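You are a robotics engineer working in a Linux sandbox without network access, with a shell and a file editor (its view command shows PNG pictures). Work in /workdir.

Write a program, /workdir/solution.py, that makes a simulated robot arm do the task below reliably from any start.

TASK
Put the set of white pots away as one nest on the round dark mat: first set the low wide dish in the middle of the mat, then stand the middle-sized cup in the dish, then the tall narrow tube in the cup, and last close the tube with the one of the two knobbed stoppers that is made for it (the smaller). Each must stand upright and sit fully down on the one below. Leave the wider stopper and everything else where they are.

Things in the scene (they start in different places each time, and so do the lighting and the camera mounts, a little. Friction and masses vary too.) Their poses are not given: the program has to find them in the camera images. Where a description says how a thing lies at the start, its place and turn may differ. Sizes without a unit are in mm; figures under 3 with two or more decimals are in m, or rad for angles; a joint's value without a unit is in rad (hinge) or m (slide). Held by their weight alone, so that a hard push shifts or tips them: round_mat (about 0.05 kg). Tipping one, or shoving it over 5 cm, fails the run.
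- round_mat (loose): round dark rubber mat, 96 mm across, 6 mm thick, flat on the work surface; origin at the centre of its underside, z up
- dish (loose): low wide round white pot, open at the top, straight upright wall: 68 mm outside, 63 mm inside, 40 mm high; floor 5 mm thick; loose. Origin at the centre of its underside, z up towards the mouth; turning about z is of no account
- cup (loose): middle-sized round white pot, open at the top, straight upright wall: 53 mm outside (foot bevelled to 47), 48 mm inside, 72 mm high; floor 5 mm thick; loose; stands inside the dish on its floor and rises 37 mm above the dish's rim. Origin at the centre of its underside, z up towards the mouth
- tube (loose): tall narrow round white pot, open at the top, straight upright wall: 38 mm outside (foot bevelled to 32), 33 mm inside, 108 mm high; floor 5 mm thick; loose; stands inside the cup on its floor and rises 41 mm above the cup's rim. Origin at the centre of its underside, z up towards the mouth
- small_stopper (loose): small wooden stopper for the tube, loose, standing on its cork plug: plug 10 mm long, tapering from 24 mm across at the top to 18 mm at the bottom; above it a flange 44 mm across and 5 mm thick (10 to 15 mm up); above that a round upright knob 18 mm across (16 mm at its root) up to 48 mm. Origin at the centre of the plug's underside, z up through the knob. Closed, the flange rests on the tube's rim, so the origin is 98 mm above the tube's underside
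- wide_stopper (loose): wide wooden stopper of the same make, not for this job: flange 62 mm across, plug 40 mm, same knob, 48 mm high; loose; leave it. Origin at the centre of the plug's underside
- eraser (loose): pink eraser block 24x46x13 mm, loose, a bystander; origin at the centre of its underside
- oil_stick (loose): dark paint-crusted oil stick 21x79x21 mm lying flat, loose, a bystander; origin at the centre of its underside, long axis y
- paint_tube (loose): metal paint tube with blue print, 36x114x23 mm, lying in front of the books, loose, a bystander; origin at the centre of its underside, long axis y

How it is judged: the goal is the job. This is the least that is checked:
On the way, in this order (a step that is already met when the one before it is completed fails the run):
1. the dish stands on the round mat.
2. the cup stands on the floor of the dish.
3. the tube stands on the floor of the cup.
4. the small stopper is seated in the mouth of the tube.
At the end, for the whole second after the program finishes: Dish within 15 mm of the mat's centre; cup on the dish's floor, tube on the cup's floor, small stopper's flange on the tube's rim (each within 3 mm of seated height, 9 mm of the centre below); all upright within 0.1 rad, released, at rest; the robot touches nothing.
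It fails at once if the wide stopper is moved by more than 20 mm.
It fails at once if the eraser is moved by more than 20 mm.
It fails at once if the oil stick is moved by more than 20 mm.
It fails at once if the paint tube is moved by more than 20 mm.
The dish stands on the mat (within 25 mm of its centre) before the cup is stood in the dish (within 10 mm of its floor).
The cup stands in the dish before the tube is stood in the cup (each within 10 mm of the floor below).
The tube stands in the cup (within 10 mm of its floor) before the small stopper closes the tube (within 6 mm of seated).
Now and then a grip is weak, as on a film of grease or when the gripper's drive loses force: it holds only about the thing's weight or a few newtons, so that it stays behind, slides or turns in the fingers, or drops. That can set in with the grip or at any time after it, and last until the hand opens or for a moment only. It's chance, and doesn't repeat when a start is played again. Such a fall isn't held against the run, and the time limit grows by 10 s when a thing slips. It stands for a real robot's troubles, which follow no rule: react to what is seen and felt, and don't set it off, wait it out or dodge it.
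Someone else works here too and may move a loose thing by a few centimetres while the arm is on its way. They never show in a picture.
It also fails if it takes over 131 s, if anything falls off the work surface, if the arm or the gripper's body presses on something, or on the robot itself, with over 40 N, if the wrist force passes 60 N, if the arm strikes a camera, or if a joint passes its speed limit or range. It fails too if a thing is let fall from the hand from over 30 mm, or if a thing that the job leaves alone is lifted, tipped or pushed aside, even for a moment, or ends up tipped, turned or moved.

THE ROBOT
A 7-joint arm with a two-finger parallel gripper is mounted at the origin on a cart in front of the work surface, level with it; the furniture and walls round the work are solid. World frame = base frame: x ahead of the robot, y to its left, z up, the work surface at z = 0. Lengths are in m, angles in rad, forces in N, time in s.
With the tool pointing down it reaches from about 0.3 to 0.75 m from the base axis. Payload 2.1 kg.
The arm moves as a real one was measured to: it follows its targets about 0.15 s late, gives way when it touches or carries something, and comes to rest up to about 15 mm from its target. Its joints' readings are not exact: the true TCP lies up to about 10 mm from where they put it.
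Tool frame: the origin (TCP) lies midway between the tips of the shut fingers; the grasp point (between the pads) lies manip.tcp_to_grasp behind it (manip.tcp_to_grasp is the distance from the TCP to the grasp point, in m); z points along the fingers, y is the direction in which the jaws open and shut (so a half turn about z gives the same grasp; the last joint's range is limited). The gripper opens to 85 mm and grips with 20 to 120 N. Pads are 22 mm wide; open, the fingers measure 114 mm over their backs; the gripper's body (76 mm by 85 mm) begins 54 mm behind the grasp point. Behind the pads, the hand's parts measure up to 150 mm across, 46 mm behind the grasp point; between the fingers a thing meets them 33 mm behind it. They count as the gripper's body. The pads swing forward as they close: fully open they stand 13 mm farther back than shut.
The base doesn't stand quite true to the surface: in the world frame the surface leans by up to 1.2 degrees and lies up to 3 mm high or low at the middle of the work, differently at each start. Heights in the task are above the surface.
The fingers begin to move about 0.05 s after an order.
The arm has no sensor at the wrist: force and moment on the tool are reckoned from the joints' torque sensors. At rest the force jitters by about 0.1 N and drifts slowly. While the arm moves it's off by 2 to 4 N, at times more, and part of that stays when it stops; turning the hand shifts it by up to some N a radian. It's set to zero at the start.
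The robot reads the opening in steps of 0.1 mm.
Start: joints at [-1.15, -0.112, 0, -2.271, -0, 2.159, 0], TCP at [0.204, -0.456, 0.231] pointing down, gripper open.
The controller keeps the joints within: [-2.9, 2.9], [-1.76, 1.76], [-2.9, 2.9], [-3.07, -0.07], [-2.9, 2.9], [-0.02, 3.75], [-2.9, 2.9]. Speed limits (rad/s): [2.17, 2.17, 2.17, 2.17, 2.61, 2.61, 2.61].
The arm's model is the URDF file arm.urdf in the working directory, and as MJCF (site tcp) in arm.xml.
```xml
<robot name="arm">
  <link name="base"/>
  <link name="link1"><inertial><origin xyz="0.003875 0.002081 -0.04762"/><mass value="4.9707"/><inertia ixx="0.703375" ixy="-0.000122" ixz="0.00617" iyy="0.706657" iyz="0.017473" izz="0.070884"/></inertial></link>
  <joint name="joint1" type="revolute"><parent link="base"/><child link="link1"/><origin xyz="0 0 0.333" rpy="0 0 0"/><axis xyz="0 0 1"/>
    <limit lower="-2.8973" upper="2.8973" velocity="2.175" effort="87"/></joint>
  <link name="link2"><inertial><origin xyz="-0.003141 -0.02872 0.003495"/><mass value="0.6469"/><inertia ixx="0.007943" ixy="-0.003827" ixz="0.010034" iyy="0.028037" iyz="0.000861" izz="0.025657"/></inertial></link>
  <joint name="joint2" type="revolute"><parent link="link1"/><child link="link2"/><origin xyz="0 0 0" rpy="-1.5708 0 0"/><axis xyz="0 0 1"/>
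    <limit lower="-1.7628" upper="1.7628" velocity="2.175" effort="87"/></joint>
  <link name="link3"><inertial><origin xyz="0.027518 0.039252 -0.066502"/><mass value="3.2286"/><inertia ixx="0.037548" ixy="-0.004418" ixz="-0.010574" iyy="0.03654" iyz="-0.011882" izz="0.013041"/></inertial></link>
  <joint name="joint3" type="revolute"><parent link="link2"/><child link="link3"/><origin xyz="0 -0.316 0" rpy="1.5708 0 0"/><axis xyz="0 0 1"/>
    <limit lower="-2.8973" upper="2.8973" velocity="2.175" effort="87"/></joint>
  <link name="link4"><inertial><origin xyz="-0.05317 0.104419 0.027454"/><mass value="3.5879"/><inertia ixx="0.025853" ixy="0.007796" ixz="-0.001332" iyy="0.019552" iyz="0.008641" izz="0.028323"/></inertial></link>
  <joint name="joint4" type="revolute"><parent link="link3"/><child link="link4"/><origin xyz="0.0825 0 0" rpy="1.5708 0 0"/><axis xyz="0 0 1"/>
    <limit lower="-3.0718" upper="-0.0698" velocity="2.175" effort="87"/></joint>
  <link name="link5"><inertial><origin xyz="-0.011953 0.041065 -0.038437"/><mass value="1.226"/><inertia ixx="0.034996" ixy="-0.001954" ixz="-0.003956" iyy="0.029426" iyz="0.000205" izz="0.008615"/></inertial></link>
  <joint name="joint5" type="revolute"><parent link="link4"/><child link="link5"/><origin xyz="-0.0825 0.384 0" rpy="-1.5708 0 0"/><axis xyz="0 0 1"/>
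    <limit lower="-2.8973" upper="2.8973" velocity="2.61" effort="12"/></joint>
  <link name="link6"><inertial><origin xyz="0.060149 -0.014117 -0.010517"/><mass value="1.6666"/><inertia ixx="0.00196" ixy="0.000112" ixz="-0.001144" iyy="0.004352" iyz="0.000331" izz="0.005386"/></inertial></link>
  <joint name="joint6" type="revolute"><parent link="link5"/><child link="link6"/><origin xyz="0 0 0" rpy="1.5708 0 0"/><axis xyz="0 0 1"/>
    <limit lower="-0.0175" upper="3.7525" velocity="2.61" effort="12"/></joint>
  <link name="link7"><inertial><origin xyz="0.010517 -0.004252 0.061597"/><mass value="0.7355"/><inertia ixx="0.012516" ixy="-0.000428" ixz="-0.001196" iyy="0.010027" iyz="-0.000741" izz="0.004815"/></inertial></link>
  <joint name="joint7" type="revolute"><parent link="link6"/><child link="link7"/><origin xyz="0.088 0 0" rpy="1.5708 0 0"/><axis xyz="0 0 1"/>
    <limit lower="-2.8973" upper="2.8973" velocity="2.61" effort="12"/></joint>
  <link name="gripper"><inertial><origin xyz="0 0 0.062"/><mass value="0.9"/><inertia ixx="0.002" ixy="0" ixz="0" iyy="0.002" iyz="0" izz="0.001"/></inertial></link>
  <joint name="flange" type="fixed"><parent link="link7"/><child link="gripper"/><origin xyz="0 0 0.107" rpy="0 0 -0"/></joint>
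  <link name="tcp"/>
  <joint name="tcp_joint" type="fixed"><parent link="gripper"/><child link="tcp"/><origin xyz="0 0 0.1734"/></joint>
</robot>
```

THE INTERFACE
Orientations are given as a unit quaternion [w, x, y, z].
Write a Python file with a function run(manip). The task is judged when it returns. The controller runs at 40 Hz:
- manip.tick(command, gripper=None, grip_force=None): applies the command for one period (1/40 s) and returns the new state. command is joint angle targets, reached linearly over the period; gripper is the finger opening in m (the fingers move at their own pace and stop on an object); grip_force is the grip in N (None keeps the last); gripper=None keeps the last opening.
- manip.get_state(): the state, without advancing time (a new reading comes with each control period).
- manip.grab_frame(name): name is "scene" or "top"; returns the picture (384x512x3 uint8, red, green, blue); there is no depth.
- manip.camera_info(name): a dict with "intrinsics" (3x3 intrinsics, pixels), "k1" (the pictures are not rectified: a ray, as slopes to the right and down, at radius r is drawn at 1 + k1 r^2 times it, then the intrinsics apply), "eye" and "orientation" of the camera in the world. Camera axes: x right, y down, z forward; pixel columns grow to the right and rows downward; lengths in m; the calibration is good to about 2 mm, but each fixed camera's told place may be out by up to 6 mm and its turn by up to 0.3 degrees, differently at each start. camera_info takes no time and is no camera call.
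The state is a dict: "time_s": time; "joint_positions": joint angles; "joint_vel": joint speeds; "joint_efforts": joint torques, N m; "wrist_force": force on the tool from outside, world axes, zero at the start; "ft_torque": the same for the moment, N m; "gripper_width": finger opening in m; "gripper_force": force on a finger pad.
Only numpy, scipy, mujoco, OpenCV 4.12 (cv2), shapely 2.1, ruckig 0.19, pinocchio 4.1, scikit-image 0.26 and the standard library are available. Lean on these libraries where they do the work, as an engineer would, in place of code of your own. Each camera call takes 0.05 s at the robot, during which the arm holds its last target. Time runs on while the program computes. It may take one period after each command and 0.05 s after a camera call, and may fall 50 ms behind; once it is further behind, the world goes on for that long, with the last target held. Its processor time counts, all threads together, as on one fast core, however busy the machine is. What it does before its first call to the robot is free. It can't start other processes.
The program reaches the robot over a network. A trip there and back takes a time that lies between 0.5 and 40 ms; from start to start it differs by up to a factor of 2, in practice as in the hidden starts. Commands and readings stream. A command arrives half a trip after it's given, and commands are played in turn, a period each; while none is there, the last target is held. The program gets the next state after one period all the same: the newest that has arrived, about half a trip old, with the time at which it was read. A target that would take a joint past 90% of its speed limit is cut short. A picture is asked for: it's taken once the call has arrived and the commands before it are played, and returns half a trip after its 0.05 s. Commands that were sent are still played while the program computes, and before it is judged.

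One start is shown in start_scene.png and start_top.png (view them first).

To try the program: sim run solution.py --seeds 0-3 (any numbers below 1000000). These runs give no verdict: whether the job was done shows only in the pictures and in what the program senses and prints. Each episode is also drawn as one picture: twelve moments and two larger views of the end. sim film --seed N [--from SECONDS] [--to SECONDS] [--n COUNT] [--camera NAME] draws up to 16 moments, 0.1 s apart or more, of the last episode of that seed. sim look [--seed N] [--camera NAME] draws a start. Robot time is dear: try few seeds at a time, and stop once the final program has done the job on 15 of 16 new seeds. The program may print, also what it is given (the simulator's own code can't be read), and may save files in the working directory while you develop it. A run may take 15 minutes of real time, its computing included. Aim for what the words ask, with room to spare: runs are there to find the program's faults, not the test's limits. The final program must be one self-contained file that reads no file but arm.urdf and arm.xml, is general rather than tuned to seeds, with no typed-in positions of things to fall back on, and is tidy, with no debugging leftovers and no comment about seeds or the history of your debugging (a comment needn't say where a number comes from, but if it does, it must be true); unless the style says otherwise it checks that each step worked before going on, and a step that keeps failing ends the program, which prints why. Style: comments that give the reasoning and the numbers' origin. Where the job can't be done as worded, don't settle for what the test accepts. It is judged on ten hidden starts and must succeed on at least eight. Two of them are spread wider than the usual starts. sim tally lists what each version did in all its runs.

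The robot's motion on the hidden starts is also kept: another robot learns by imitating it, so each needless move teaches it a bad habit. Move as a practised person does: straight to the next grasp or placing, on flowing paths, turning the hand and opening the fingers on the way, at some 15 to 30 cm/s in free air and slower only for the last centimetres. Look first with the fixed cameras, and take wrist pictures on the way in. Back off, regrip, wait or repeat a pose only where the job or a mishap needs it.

View /workdir/start_scene.png

View /workdir/start_top.png

```bash
cd /workdir; ls -la; cat arm.xml; sim --help; sim run --help; sim look --help; sim film --help; nproc; python -V
```

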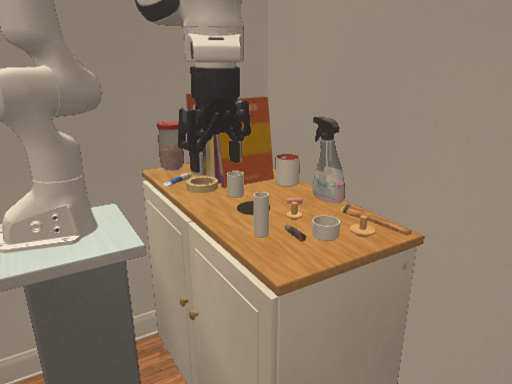

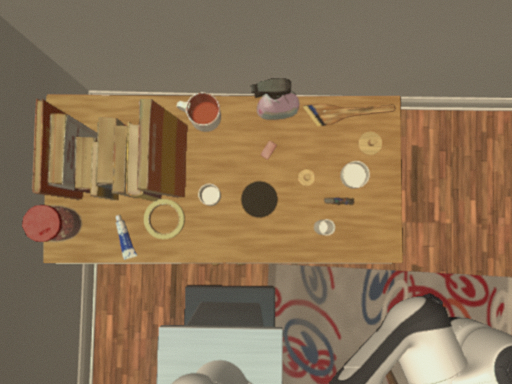

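```text
total 592
drwxr-xr-x  3 agent agent   4096 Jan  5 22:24 .
drwxr-xr-x 23 root  root    4096 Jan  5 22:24 ..
-rw-r--r--  1 agent agent   3563 Jan  1  1970 arm.urdf
-rw-r--r--  1 agent agent   2534 Jan  1  1970 arm.xml
drwxr-xr-x  2 agent agent   4096 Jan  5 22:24 pics
-rw-r--r--  1 agent agent 284634 Jan  1  1970 start_scene.png
-rw-r--r--  1 agent agent 298300 Jan  1  1970 start_top.png
<mujoco model="arm">
  <compiler angle="radian" eulerseq="XYZ"/>
  <worldbody>
    <body name="link1" pos="0 0 0.333" euler="0 0 0">
      <joint name="joint1" axis="0 0 1" range="-2.8973 2.8973" armature="0.178"/>
      <inertial pos="0.003875 0.002081 -0.04762" mass="4.9707" fullinertia="0.703375 0.706657 0.070884 -0.000122 0.00617 0.017473"/>
      <body name="link2" pos="0 0 0" euler="-1.5708 0 0">
        <joint name="joint2" axis="0 0 1" range="-1.7628 1.7628" armature="0.224"/>
        <inertial pos="-0.003141 -0.02872 0.003495" mass="0.6469" fullinertia="0.007943 0.028037 0.025657 -0.003827 0.010034 0.000861"/>
        <body name="link3" pos="0 -0.316 0" euler="1.5708 0 0">
          <joint name="joint3" axis="0 0 1" range="-2.8973 2.8973" armature="0.163"/>
          <inertial pos="0.027518 0.039252 -0.066502" mass="3.2286" fullinertia="0.037548 0.03654 0.013041 -0.004418 -0.010574 -0.011882"/>
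          <body name="link4" pos="0.0825 0 0" euler="1.5708 0 0">
            <joint name="joint4" axis="0 0 1" range="-3.0718 -0.0698" armature="0.0147"/>
            <inertial pos="-0.05317 0.104419 0.027454" mass="3.5879" fullinertia="0.025853 0.019552 0.028323 0.007796 -0.001332 0.008641"/>
            <body name="link5" pos="-0.0825 0.384 0" euler="-1.5708 0 0">
              <joint name="joint5" axis="0 0 1" range="-2.8973 2.8973" armature="0.0793"/>
              <inertial pos="-0.011953 0.041065 -0.038437" mass="1.226" fullinertia="0.034996 0.029426 0.008615 -0.001954 -0.003956 0.000205"/>
              <body name="link6" pos="0 0 0" euler="1.5708 0 0">
                <joint name="joint6" axis="0 0 1" range="-0.0175 3.7525" armature="0.0414"/>
                <inertial pos="0.060149 -0.014117 -0.010517" mass="1.6666" fullinertia="0.00196 0.004352 0.005386 0.000112 -0.001144 0.000331"/>
                <body name="link7" pos="0.088 0 0" euler="1.5708 0 0">
                  <joint name="joint7" axis="0 0 1" range="-2.8973 2.8973" armature="0.0268"/>
                  <inertial pos="0.010517 -0.004252 0.061597" mass="0.7355" fullinertia="0.012516 0.010027 0.004815 -0.000428 -0.001196 -0.000741"/>
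                  <body name="gripper" pos="0 0 0.107" euler="0 0 -0">
                    <inertial pos="0 0 0.062" mass="0.9" diaginertia="0.002 0.002 0.001"/>
                    <site name="tcp" pos="0 0 0.1734"/>
                  </body>
                </body>
              </body>
            </body>
          </body>
        </body>
      </body>
    </body>
  </worldbody>
</mujoco>usage: sim [-h] {run,look,film,tally} ...

positional arguments:
  {run,look,film,tally}

options:
  -h, --help            show this help message and exit
usage: sim run [-h] [--seeds SEEDS] [--film] program

positional arguments:
  program

options:
  -h, --help     show this help message and exit
  --seeds SEEDS
  --film
usage: sim look [-h] [--seed SEED] [--camera CAMERA]

options:
  -h, --help       show this help message and exit
  --seed SEED
  --camera CAMERA
usage: sim film [-h] [--seed SEED] [--from START] [--to STOP] [--n N]
                [--camera CAMERA]

options:
  -h, --help       show this help message and exit
  --seed SEED
  --from START
  --to STOP
  --n N
  --camera CAMERA
4
Python 3.13.15
```

```bash
cd /workdir; for s in 0 1 2; do sim look --seed $s; done; sim look --seed 3 --camera top; ls -la pics; sim tally
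```

```text
picture: /workdir/pics/look_1.png
picture: /workdir/pics/look_2.png
picture: /workdir/pics/look_3.png
picture: /workdir/pics/look_4.png
total 1156
drwxr-xr-x 2 agent agent   4096 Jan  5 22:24 .
drwxr-xr-x 3 agent agent   4096 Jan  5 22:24 ..
-rw-r--r-- 1 agent agent 284524 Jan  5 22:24 look_1.png
-rw-r--r-- 1 agent agent 288239 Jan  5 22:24 look_2.png
-rw-r--r-- 1 agent agent 288458 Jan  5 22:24 look_3.png
-rw-r--r-- 1 agent agent 303564 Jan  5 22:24 look_4.png
no runs yet
```

```bash
cd /workdir; mkdir -p looks; time (for s in $(seq 0 23); do for c in top scene; do p=$(sim look --seed $s --camera $c | awk '{print $2}'); mv $p looks/${c}_$s.png; done; done)
python -c "
import cv2,numpy as np
for c in ['top','scene']:
    ims=[cv2.imread(f'looks/{c}_{s}.png') for s in range(12)]
    cv2.imwrite(f'm_{c}.png',np.vstack([np.hstack(ims[i*3:i*3+3]) for i in range(4)]))
"
```

View /workdir/m_top.png

View /workdir/m_scene.png

```text

real	0m46.590s
user	0m1.069s
sys	0m0.302s
```

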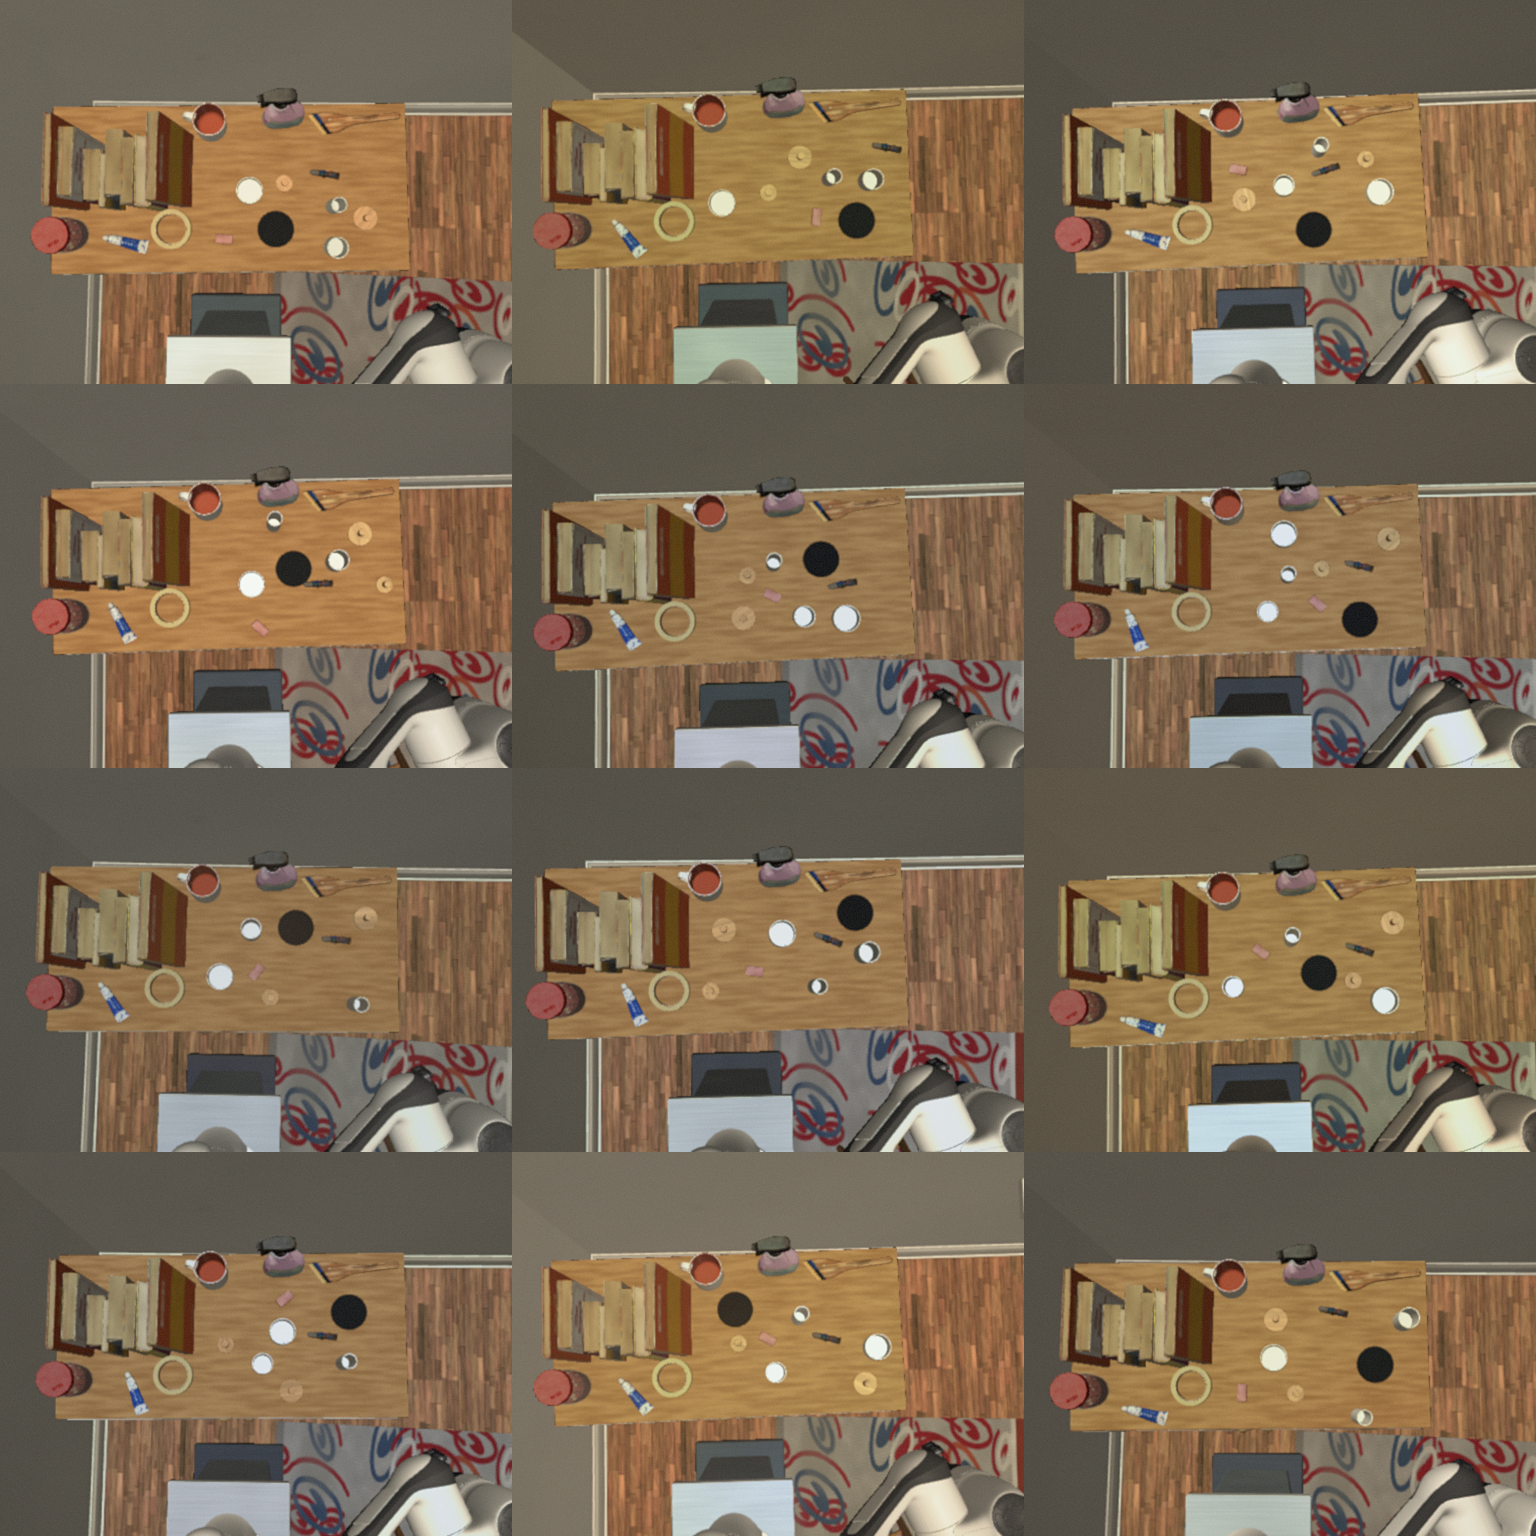

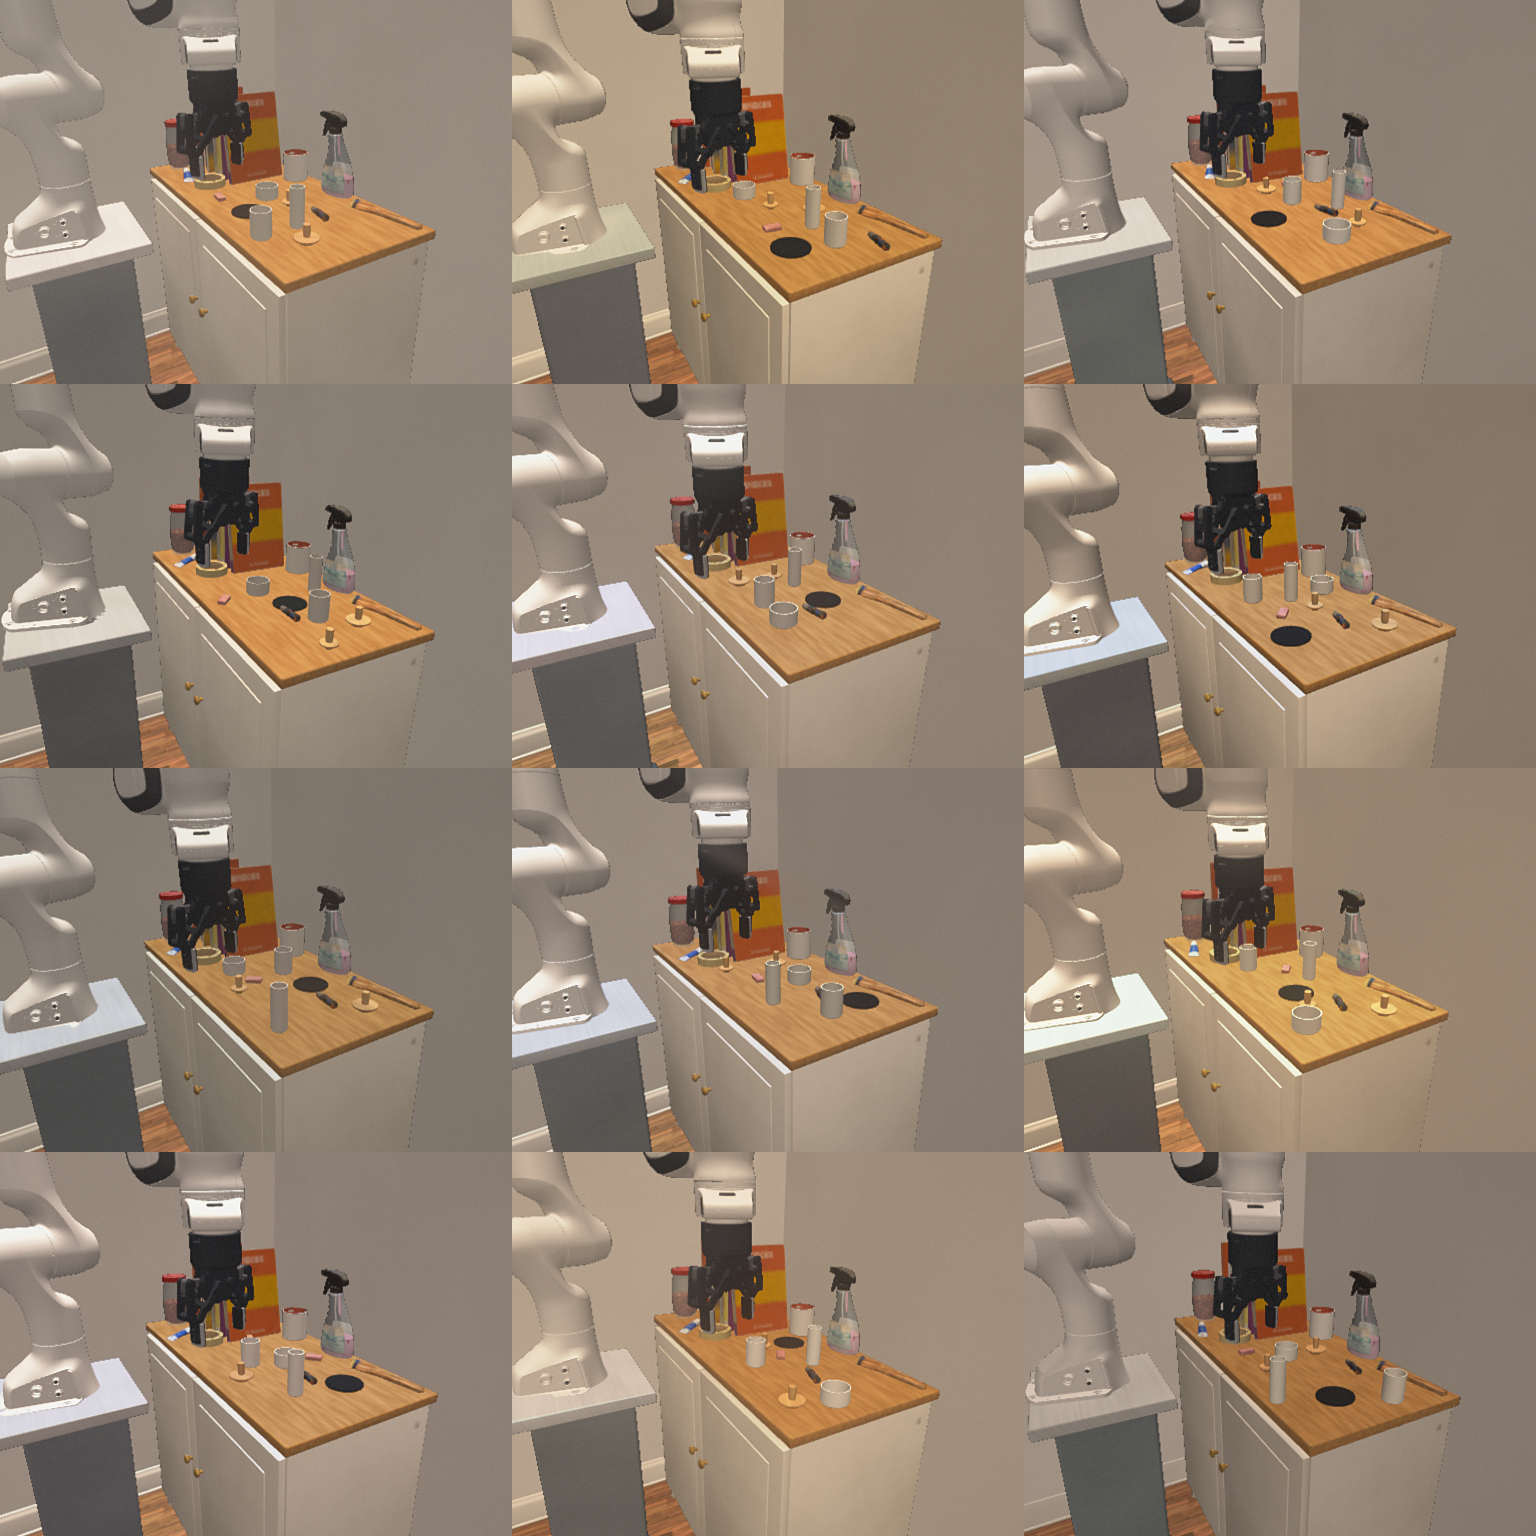

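```bash
cd /workdir; mkdir -p data; cat > probe0.py <<'E'
import pickle, time, numpy as np
def run(manip):
    d={'info':{c:manip.camera_info(c) for c in('top','scene')},'state':manip.get_state(),'t2g':manip.tcp_to_grasp}
    for c in('top','scene'):
        d[c]=manip.grab_frame(c)
    d['scene2']=manip.grab_frame('scene')
    n=f'/workdir/data/start_{time.time_ns()}.pkl'
    pickle.dump(d,open(n,'wb'))
    print(n,d['info'],d['state'],d['t2g'],manip.get_state()['time_s'],[a for a in dir(manip) if not a.startswith('_')])
E
time sim run probe0.py --seeds 0-1; ls data pics
```

```bash
cd /workdir; python -c "
import cv2,numpy as np
a=[cv2.resize(cv2.imread(f'looks/top_{s}.png')[90:280,170:420],None,fx=3.5,fy=3.5,interpolation=cv2.INTER_CUBIC) for s in (9,6)]
b=[cv2.resize(cv2.imread(f'looks/scene_{s}.png')[90:280,160:410],None,fx=3.5,fy=3.5,interpolation=cv2.INTER_CUBIC) for s in (9,6)]
cv2.imwrite('z.png',np.vstack([np.hstack(a),np.hstack(b)]))"
```

View /workdir/z.png

```text
seed 0: ran (1.47 s)
  peaks (forces smoothed over 0.04 s; joint_speed as a share of its limit): {'wrist_N': 0.04, 'joint_speed': 0.0}
  printed:
    /workdir/data/start_1799188054635636537.pkl {'top': {'intrinsics': array([[520.60781872,   0.        , 249.82342627],
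           [  0.        , 520.60781872, 196.9355609 ],
           [  0.        ,   0.        ,   1.        ]]), 'k1': 0.05263479568624542, 'eye': array([ 0.42795226, -0.06540059,  1.36672684]), 'orientation': array([-0.02554368,  0.70759391, -0.7059092 ,  0.01872367])}, 'scene': {'intrinsics': array([[407.94153039,   0.        , 259.49962974],
           [  0.        , 407.94153039, 192.29096504],
           [  0.        ,   0.        ,   1.        ]]), 'k1': 0.021314539965537584, 'eye': array([-0.04136695, -1.0491543 ,  0.43761445]), 'orientation': array([-0.55958818,  0.78877018, -0.21774743,  0.13148657])}} {'time_s': 0.0, 'joint_positions': array([-1.15000170e+00, -1.12070660e-01,  4.19827828e-05, -2.27225352e+00,
            2.74555914e-08,  2.15901711e+00,  2.91186624e-06]), 'joint_vel': array([-1.96247331e-03, -6.98392426e-04, -1.76205968e-03,  3.49984741e-04,
            1.25072718e-03,  3.61031381e-03, -5.92723235e-05]), 'joint_efforts': array([ -0.12653281, -26.0301486 ,  -0.25884129,  22.7990188 ,
             0.58290762,   2.55498871,   0.0471849 ]), 'wrist_force': array([0., 0., 0.]), 'ft_torque': array([-0.00354998, -0.00229626, -0.00533974]), 'gripper_force': 0.0, 'gripper_width': 0.085344} 0.0187 0.175 ['IKError', 'camera_info', 'get_state', 'grab_frame', 'tcp_to_grasp', 'tick']
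seed 1: ran (1.47 s)
  peaks (forces smoothed over 0.04 s; joint_speed as a share of its limit): {'wrist_N': 0.04, 'joint_speed': 0.0}
  printed:
    /workdir/data/start_1799188054534359626.pkl {'top': {'intrinsics': array([[520.60781872,   0.        , 249.82342627],
           [  0.        , 520.60781872, 196.9355609 ],
           [  0.        ,   0.        ,   1.        ]]), 'k1': 0.05263479568624542, 'eye': array([ 0.44977518, -0.05938806,  1.36031805]), 'orientation': array([ 0.00522142, -0.70026668,  0.71378612, -0.01042561])}, 'scene': {'intrinsics': array([[407.94153039,   0.        , 259.49962974],
           [  0.        , 407.94153039, 192.29096504],
           [  0.        ,   0.        ,   1.        ]]), 'k1': 0.021314539965537584, 'eye': array([-0.01784374, -1.02534308,  0.45787492]), 'orientation': array([-0.54889777,  0.79606312, -0.21465907,  0.13753632])}} {'time_s': 0.0, 'joint_positions': array([-1.14999986e+00, -1.12069862e-01,  4.30804136e-07, -2.27225643e+00,
            5.48959204e-07,  2.15902076e+00, -8.39619513e-07]), 'joint_vel': array([-0.00173161, -0.00063787,  0.00196994,  0.00159115,  0.00133489,
            0.00205169,  0.00033178]), 'joint_efforts': array([  0.40963089, -26.137969  ,   0.32819339,  22.76388223,
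             0.58940295,   2.54585513,   0.04489368]), 'wrist_force': array([0., 0., 0.]), 'ft_torque': array([ 0.00526931, -0.01205593,  0.00356687]), 'gripper_force': 0.0, 'gripper_width': 0.085344} 0.0187 0.175 ['IKError', 'camera_info', 'get_state', 'grab_frame', 'tcp_to_grasp', 'tick']
2 run
data:
start_1799188054534359626.pkl
start_1799188054635636537.pkl

pics:
look_1.png
look_2.png
look_3.png
look_4.png

real	0m2.129s
user	0m0.023s
sys	0m0.000s
```

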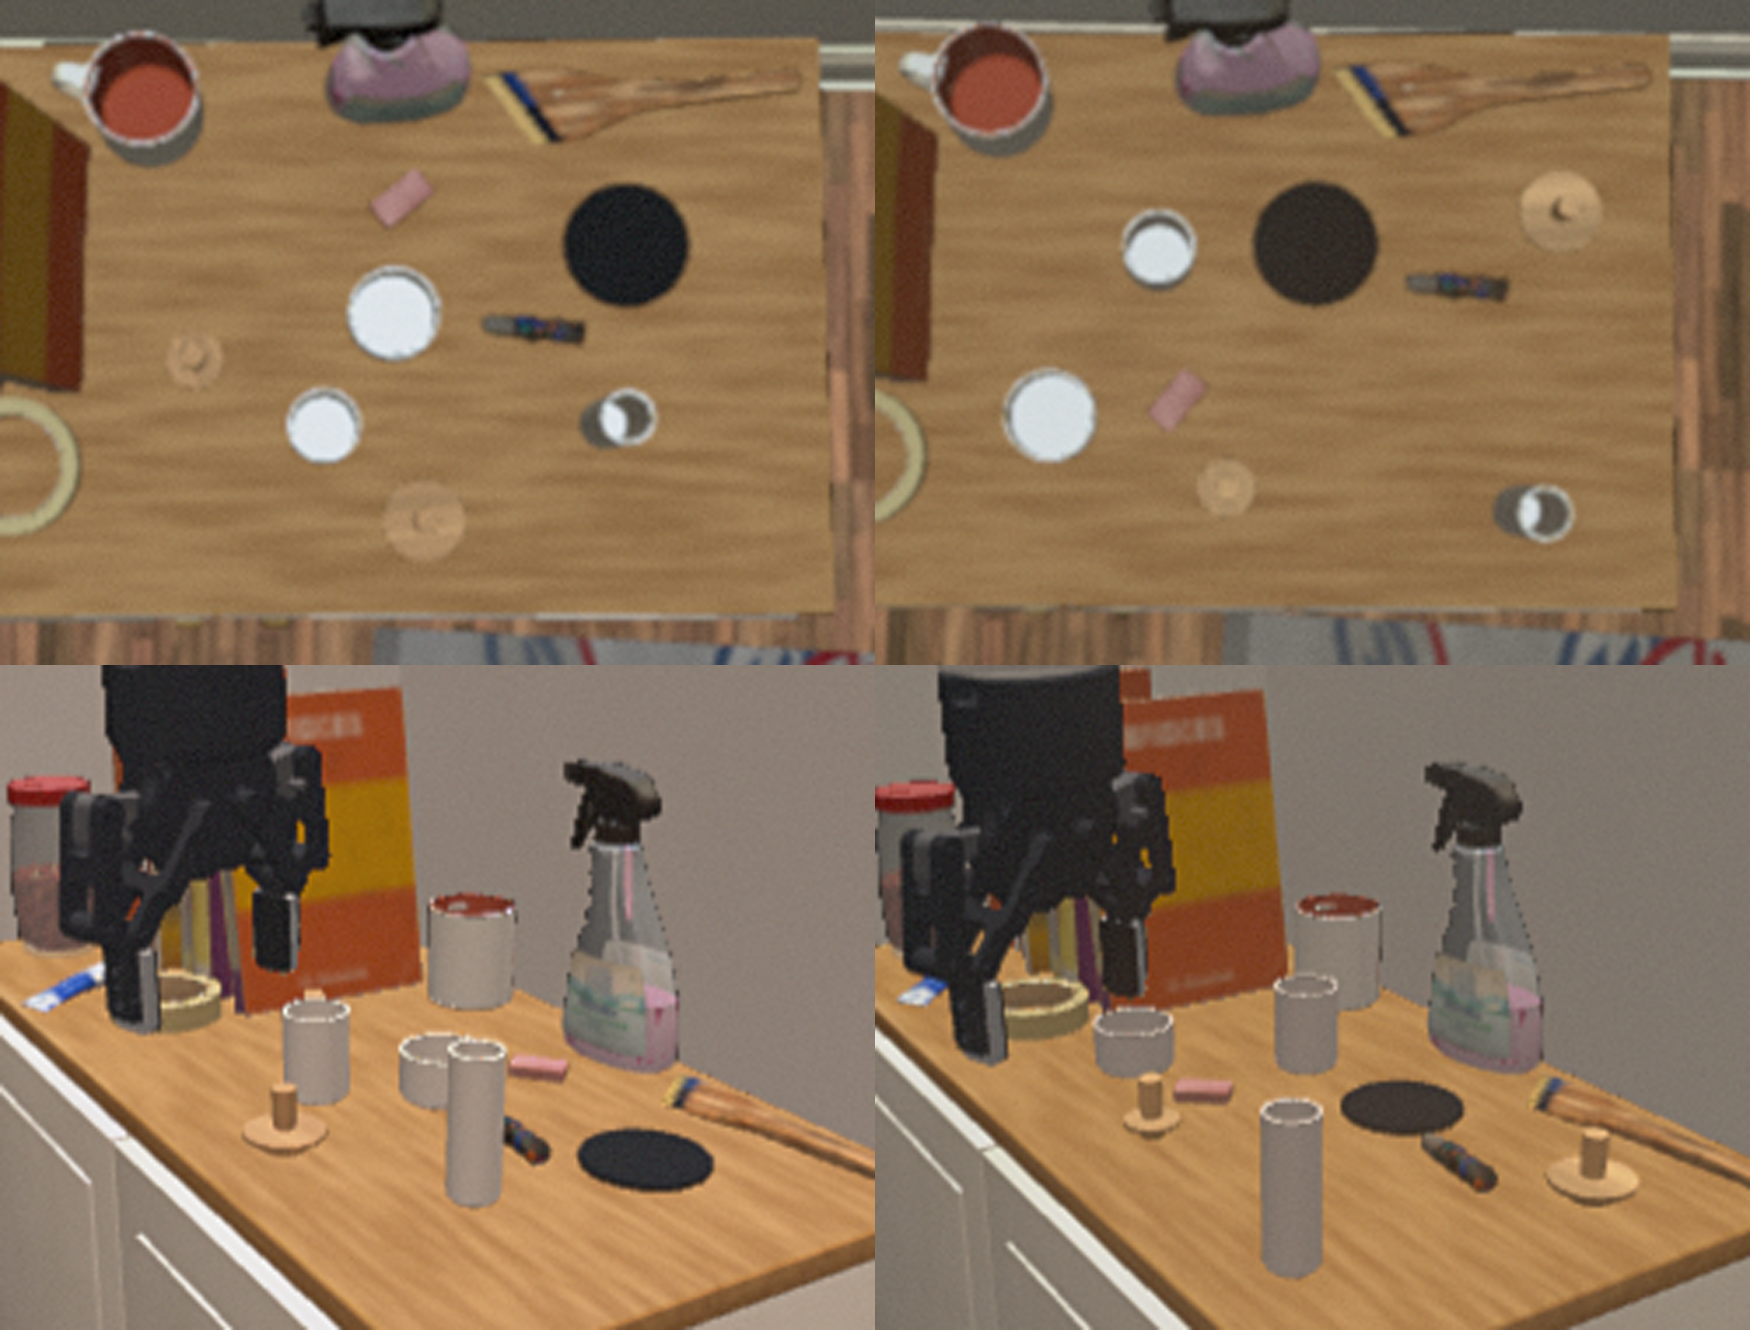

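```bash
cd /workdir; sed -i "s/    print(n,.*/    print(n)/" probe0.py; mv data/start_1799188054635636537.pkl data/s0.pkl; mv data/start_1799188054534359626.pkl data/s1.pkl; sim run probe0.py --seeds 2-13 > o.txt; awk '/^seed/{s=$2+0} /pkl/{print "mv",$1,"data/s" s ".pkl"}' o.txt | sh; ls data
cat > lib0.py <<'E'
import numpy as np, cv2, pickle
from scipy.spatial.transform import Rotation as Rot
class Cam:
    def __init__(s,i):
        s.K=i['intrinsics'];s.k1=i['k1'];s.eye=np.array(i['eye']);s.R=Rot.from_quat(i['orientation'],scalar_first=True).as_matrix()
    def project(s,P):
        c=(np.asarray(P)-s.eye)@s.R;xy=c[...,:2]/c[...,2:];xy=xy*(1+s.k1*(xy**2).sum(-1,keepdims=True))
        return xy*s.K[0,0]+s.K[:2,2]
def plan(img,cam,z=0,res=.001,x0=.25,x1=.8,y0=-.55,y1=.35):
    X,Y=np.meshgrid(np.arange(x1,x0,-res),np.arange(y1,y0,-res),indexing='ij')
    uv=cam.project(np.stack([X,Y,0*X+z],-1)).astype(np.float32)
    return cv2.remap(img,uv[...,0],uv[...,1],cv2.INTER_CUBIC)
def load(s): return pickle.load(open(f'data/s{s}.pkl','rb'))
E
python -c "
from lib0 import *
ims=[]
for s in range(14):
    d=load(s);c=Cam(d['info']['top']);print(c.eye.round(3),Cam(d['info']['scene']).eye.round(3), (d['scene'].astype(float)-d['scene2']).std((0,1))/1.41)
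    ims.append(plan(d['top'],c))
m=np.mean(ims,0).astype(np.uint8); m=cv2.resize(m,None,fx=2,fy=2)
for x in np.arange(.3,.8,.1): cv2.line(m,(0,int((.8-x)*2000)),(1800,int((.8-x)*2000)),(0,255,255),1);cv2.putText(m,f'{x:.1f}',(0,int((.8-x)*2000)),0,.6,(255,255,255))
for y in np.arange(-.5,.35,.1): cv2.line(m,(int((.35-y)*2000),0),(int((.35-y)*2000),1100),(0,255,255),1);cv2.putText(m,f'{y:.1f}',(int((.35-y)*2000),20),0,.6,(255,255,255))
cv2.imwrite('z.png',m[...,::-1])
"
```

View /workdir/z.png

```text
s0.pkl
s1.pkl
s10.pkl
s11.pkl
s12.pkl
s13.pkl
s2.pkl
s3.pkl
s4.pkl
s5.pkl
s6.pkl
s7.pkl
s8.pkl
s9.pkl
[ 0.428 -0.065  1.367] [-0.041 -1.049  0.438] [1.43227178 1.48312546 1.62084609]
[ 0.45  -0.059  1.36 ] [-0.018 -1.025  0.458] [1.47088305 1.52711412 1.71861366]
[ 0.409 -0.088  1.387] [-0.048 -1.051  0.438] [1.48911575 1.54074195 1.69002423]
[ 0.401 -0.077  1.379] [-0.046 -1.035  0.44 ] [1.51658873 1.56924899 1.73063222]
[ 0.445 -0.057  1.36 ] [-0.025 -1.02   0.482] [1.46302211 1.51276237 1.66847222]
[ 0.403 -0.086  1.386] [-0.036 -1.024  0.431] [1.52474507 1.57261453 1.7228513 ]
[ 0.43  -0.085  1.388] [-0.017 -1.017  0.478] [1.5552778  1.59556617 1.75554573]
[ 0.415 -0.073  1.356] [-0.059 -1.045  0.424] [1.47871103 1.5177058  1.66249018]
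[ 0.412 -0.053  1.379] [-0.053 -1.026  0.472] [1.41176368 1.48987583 1.66756269]
[ 0.418 -0.057  1.386] [-0.038 -1.009  0.459] [1.50240811 1.55244444 1.66888031]
[ 0.435 -0.077  1.392] [-0.049 -1.026  0.446] [1.42175452 1.48648832 1.67382615]
[ 0.394 -0.055  1.354] [-0.058 -1.017  0.466] [1.55241402 1.60464345 1.76543052]
[ 0.391 -0.057  1.388] [-0.032 -1.024  0.464] [1.45631617 1.50949642 1.6436313 ]
[ 0.444 -0.085  1.367] [-0.031 -1.03   0.449] [1.57980473 1.61776959 1.76522032]
```

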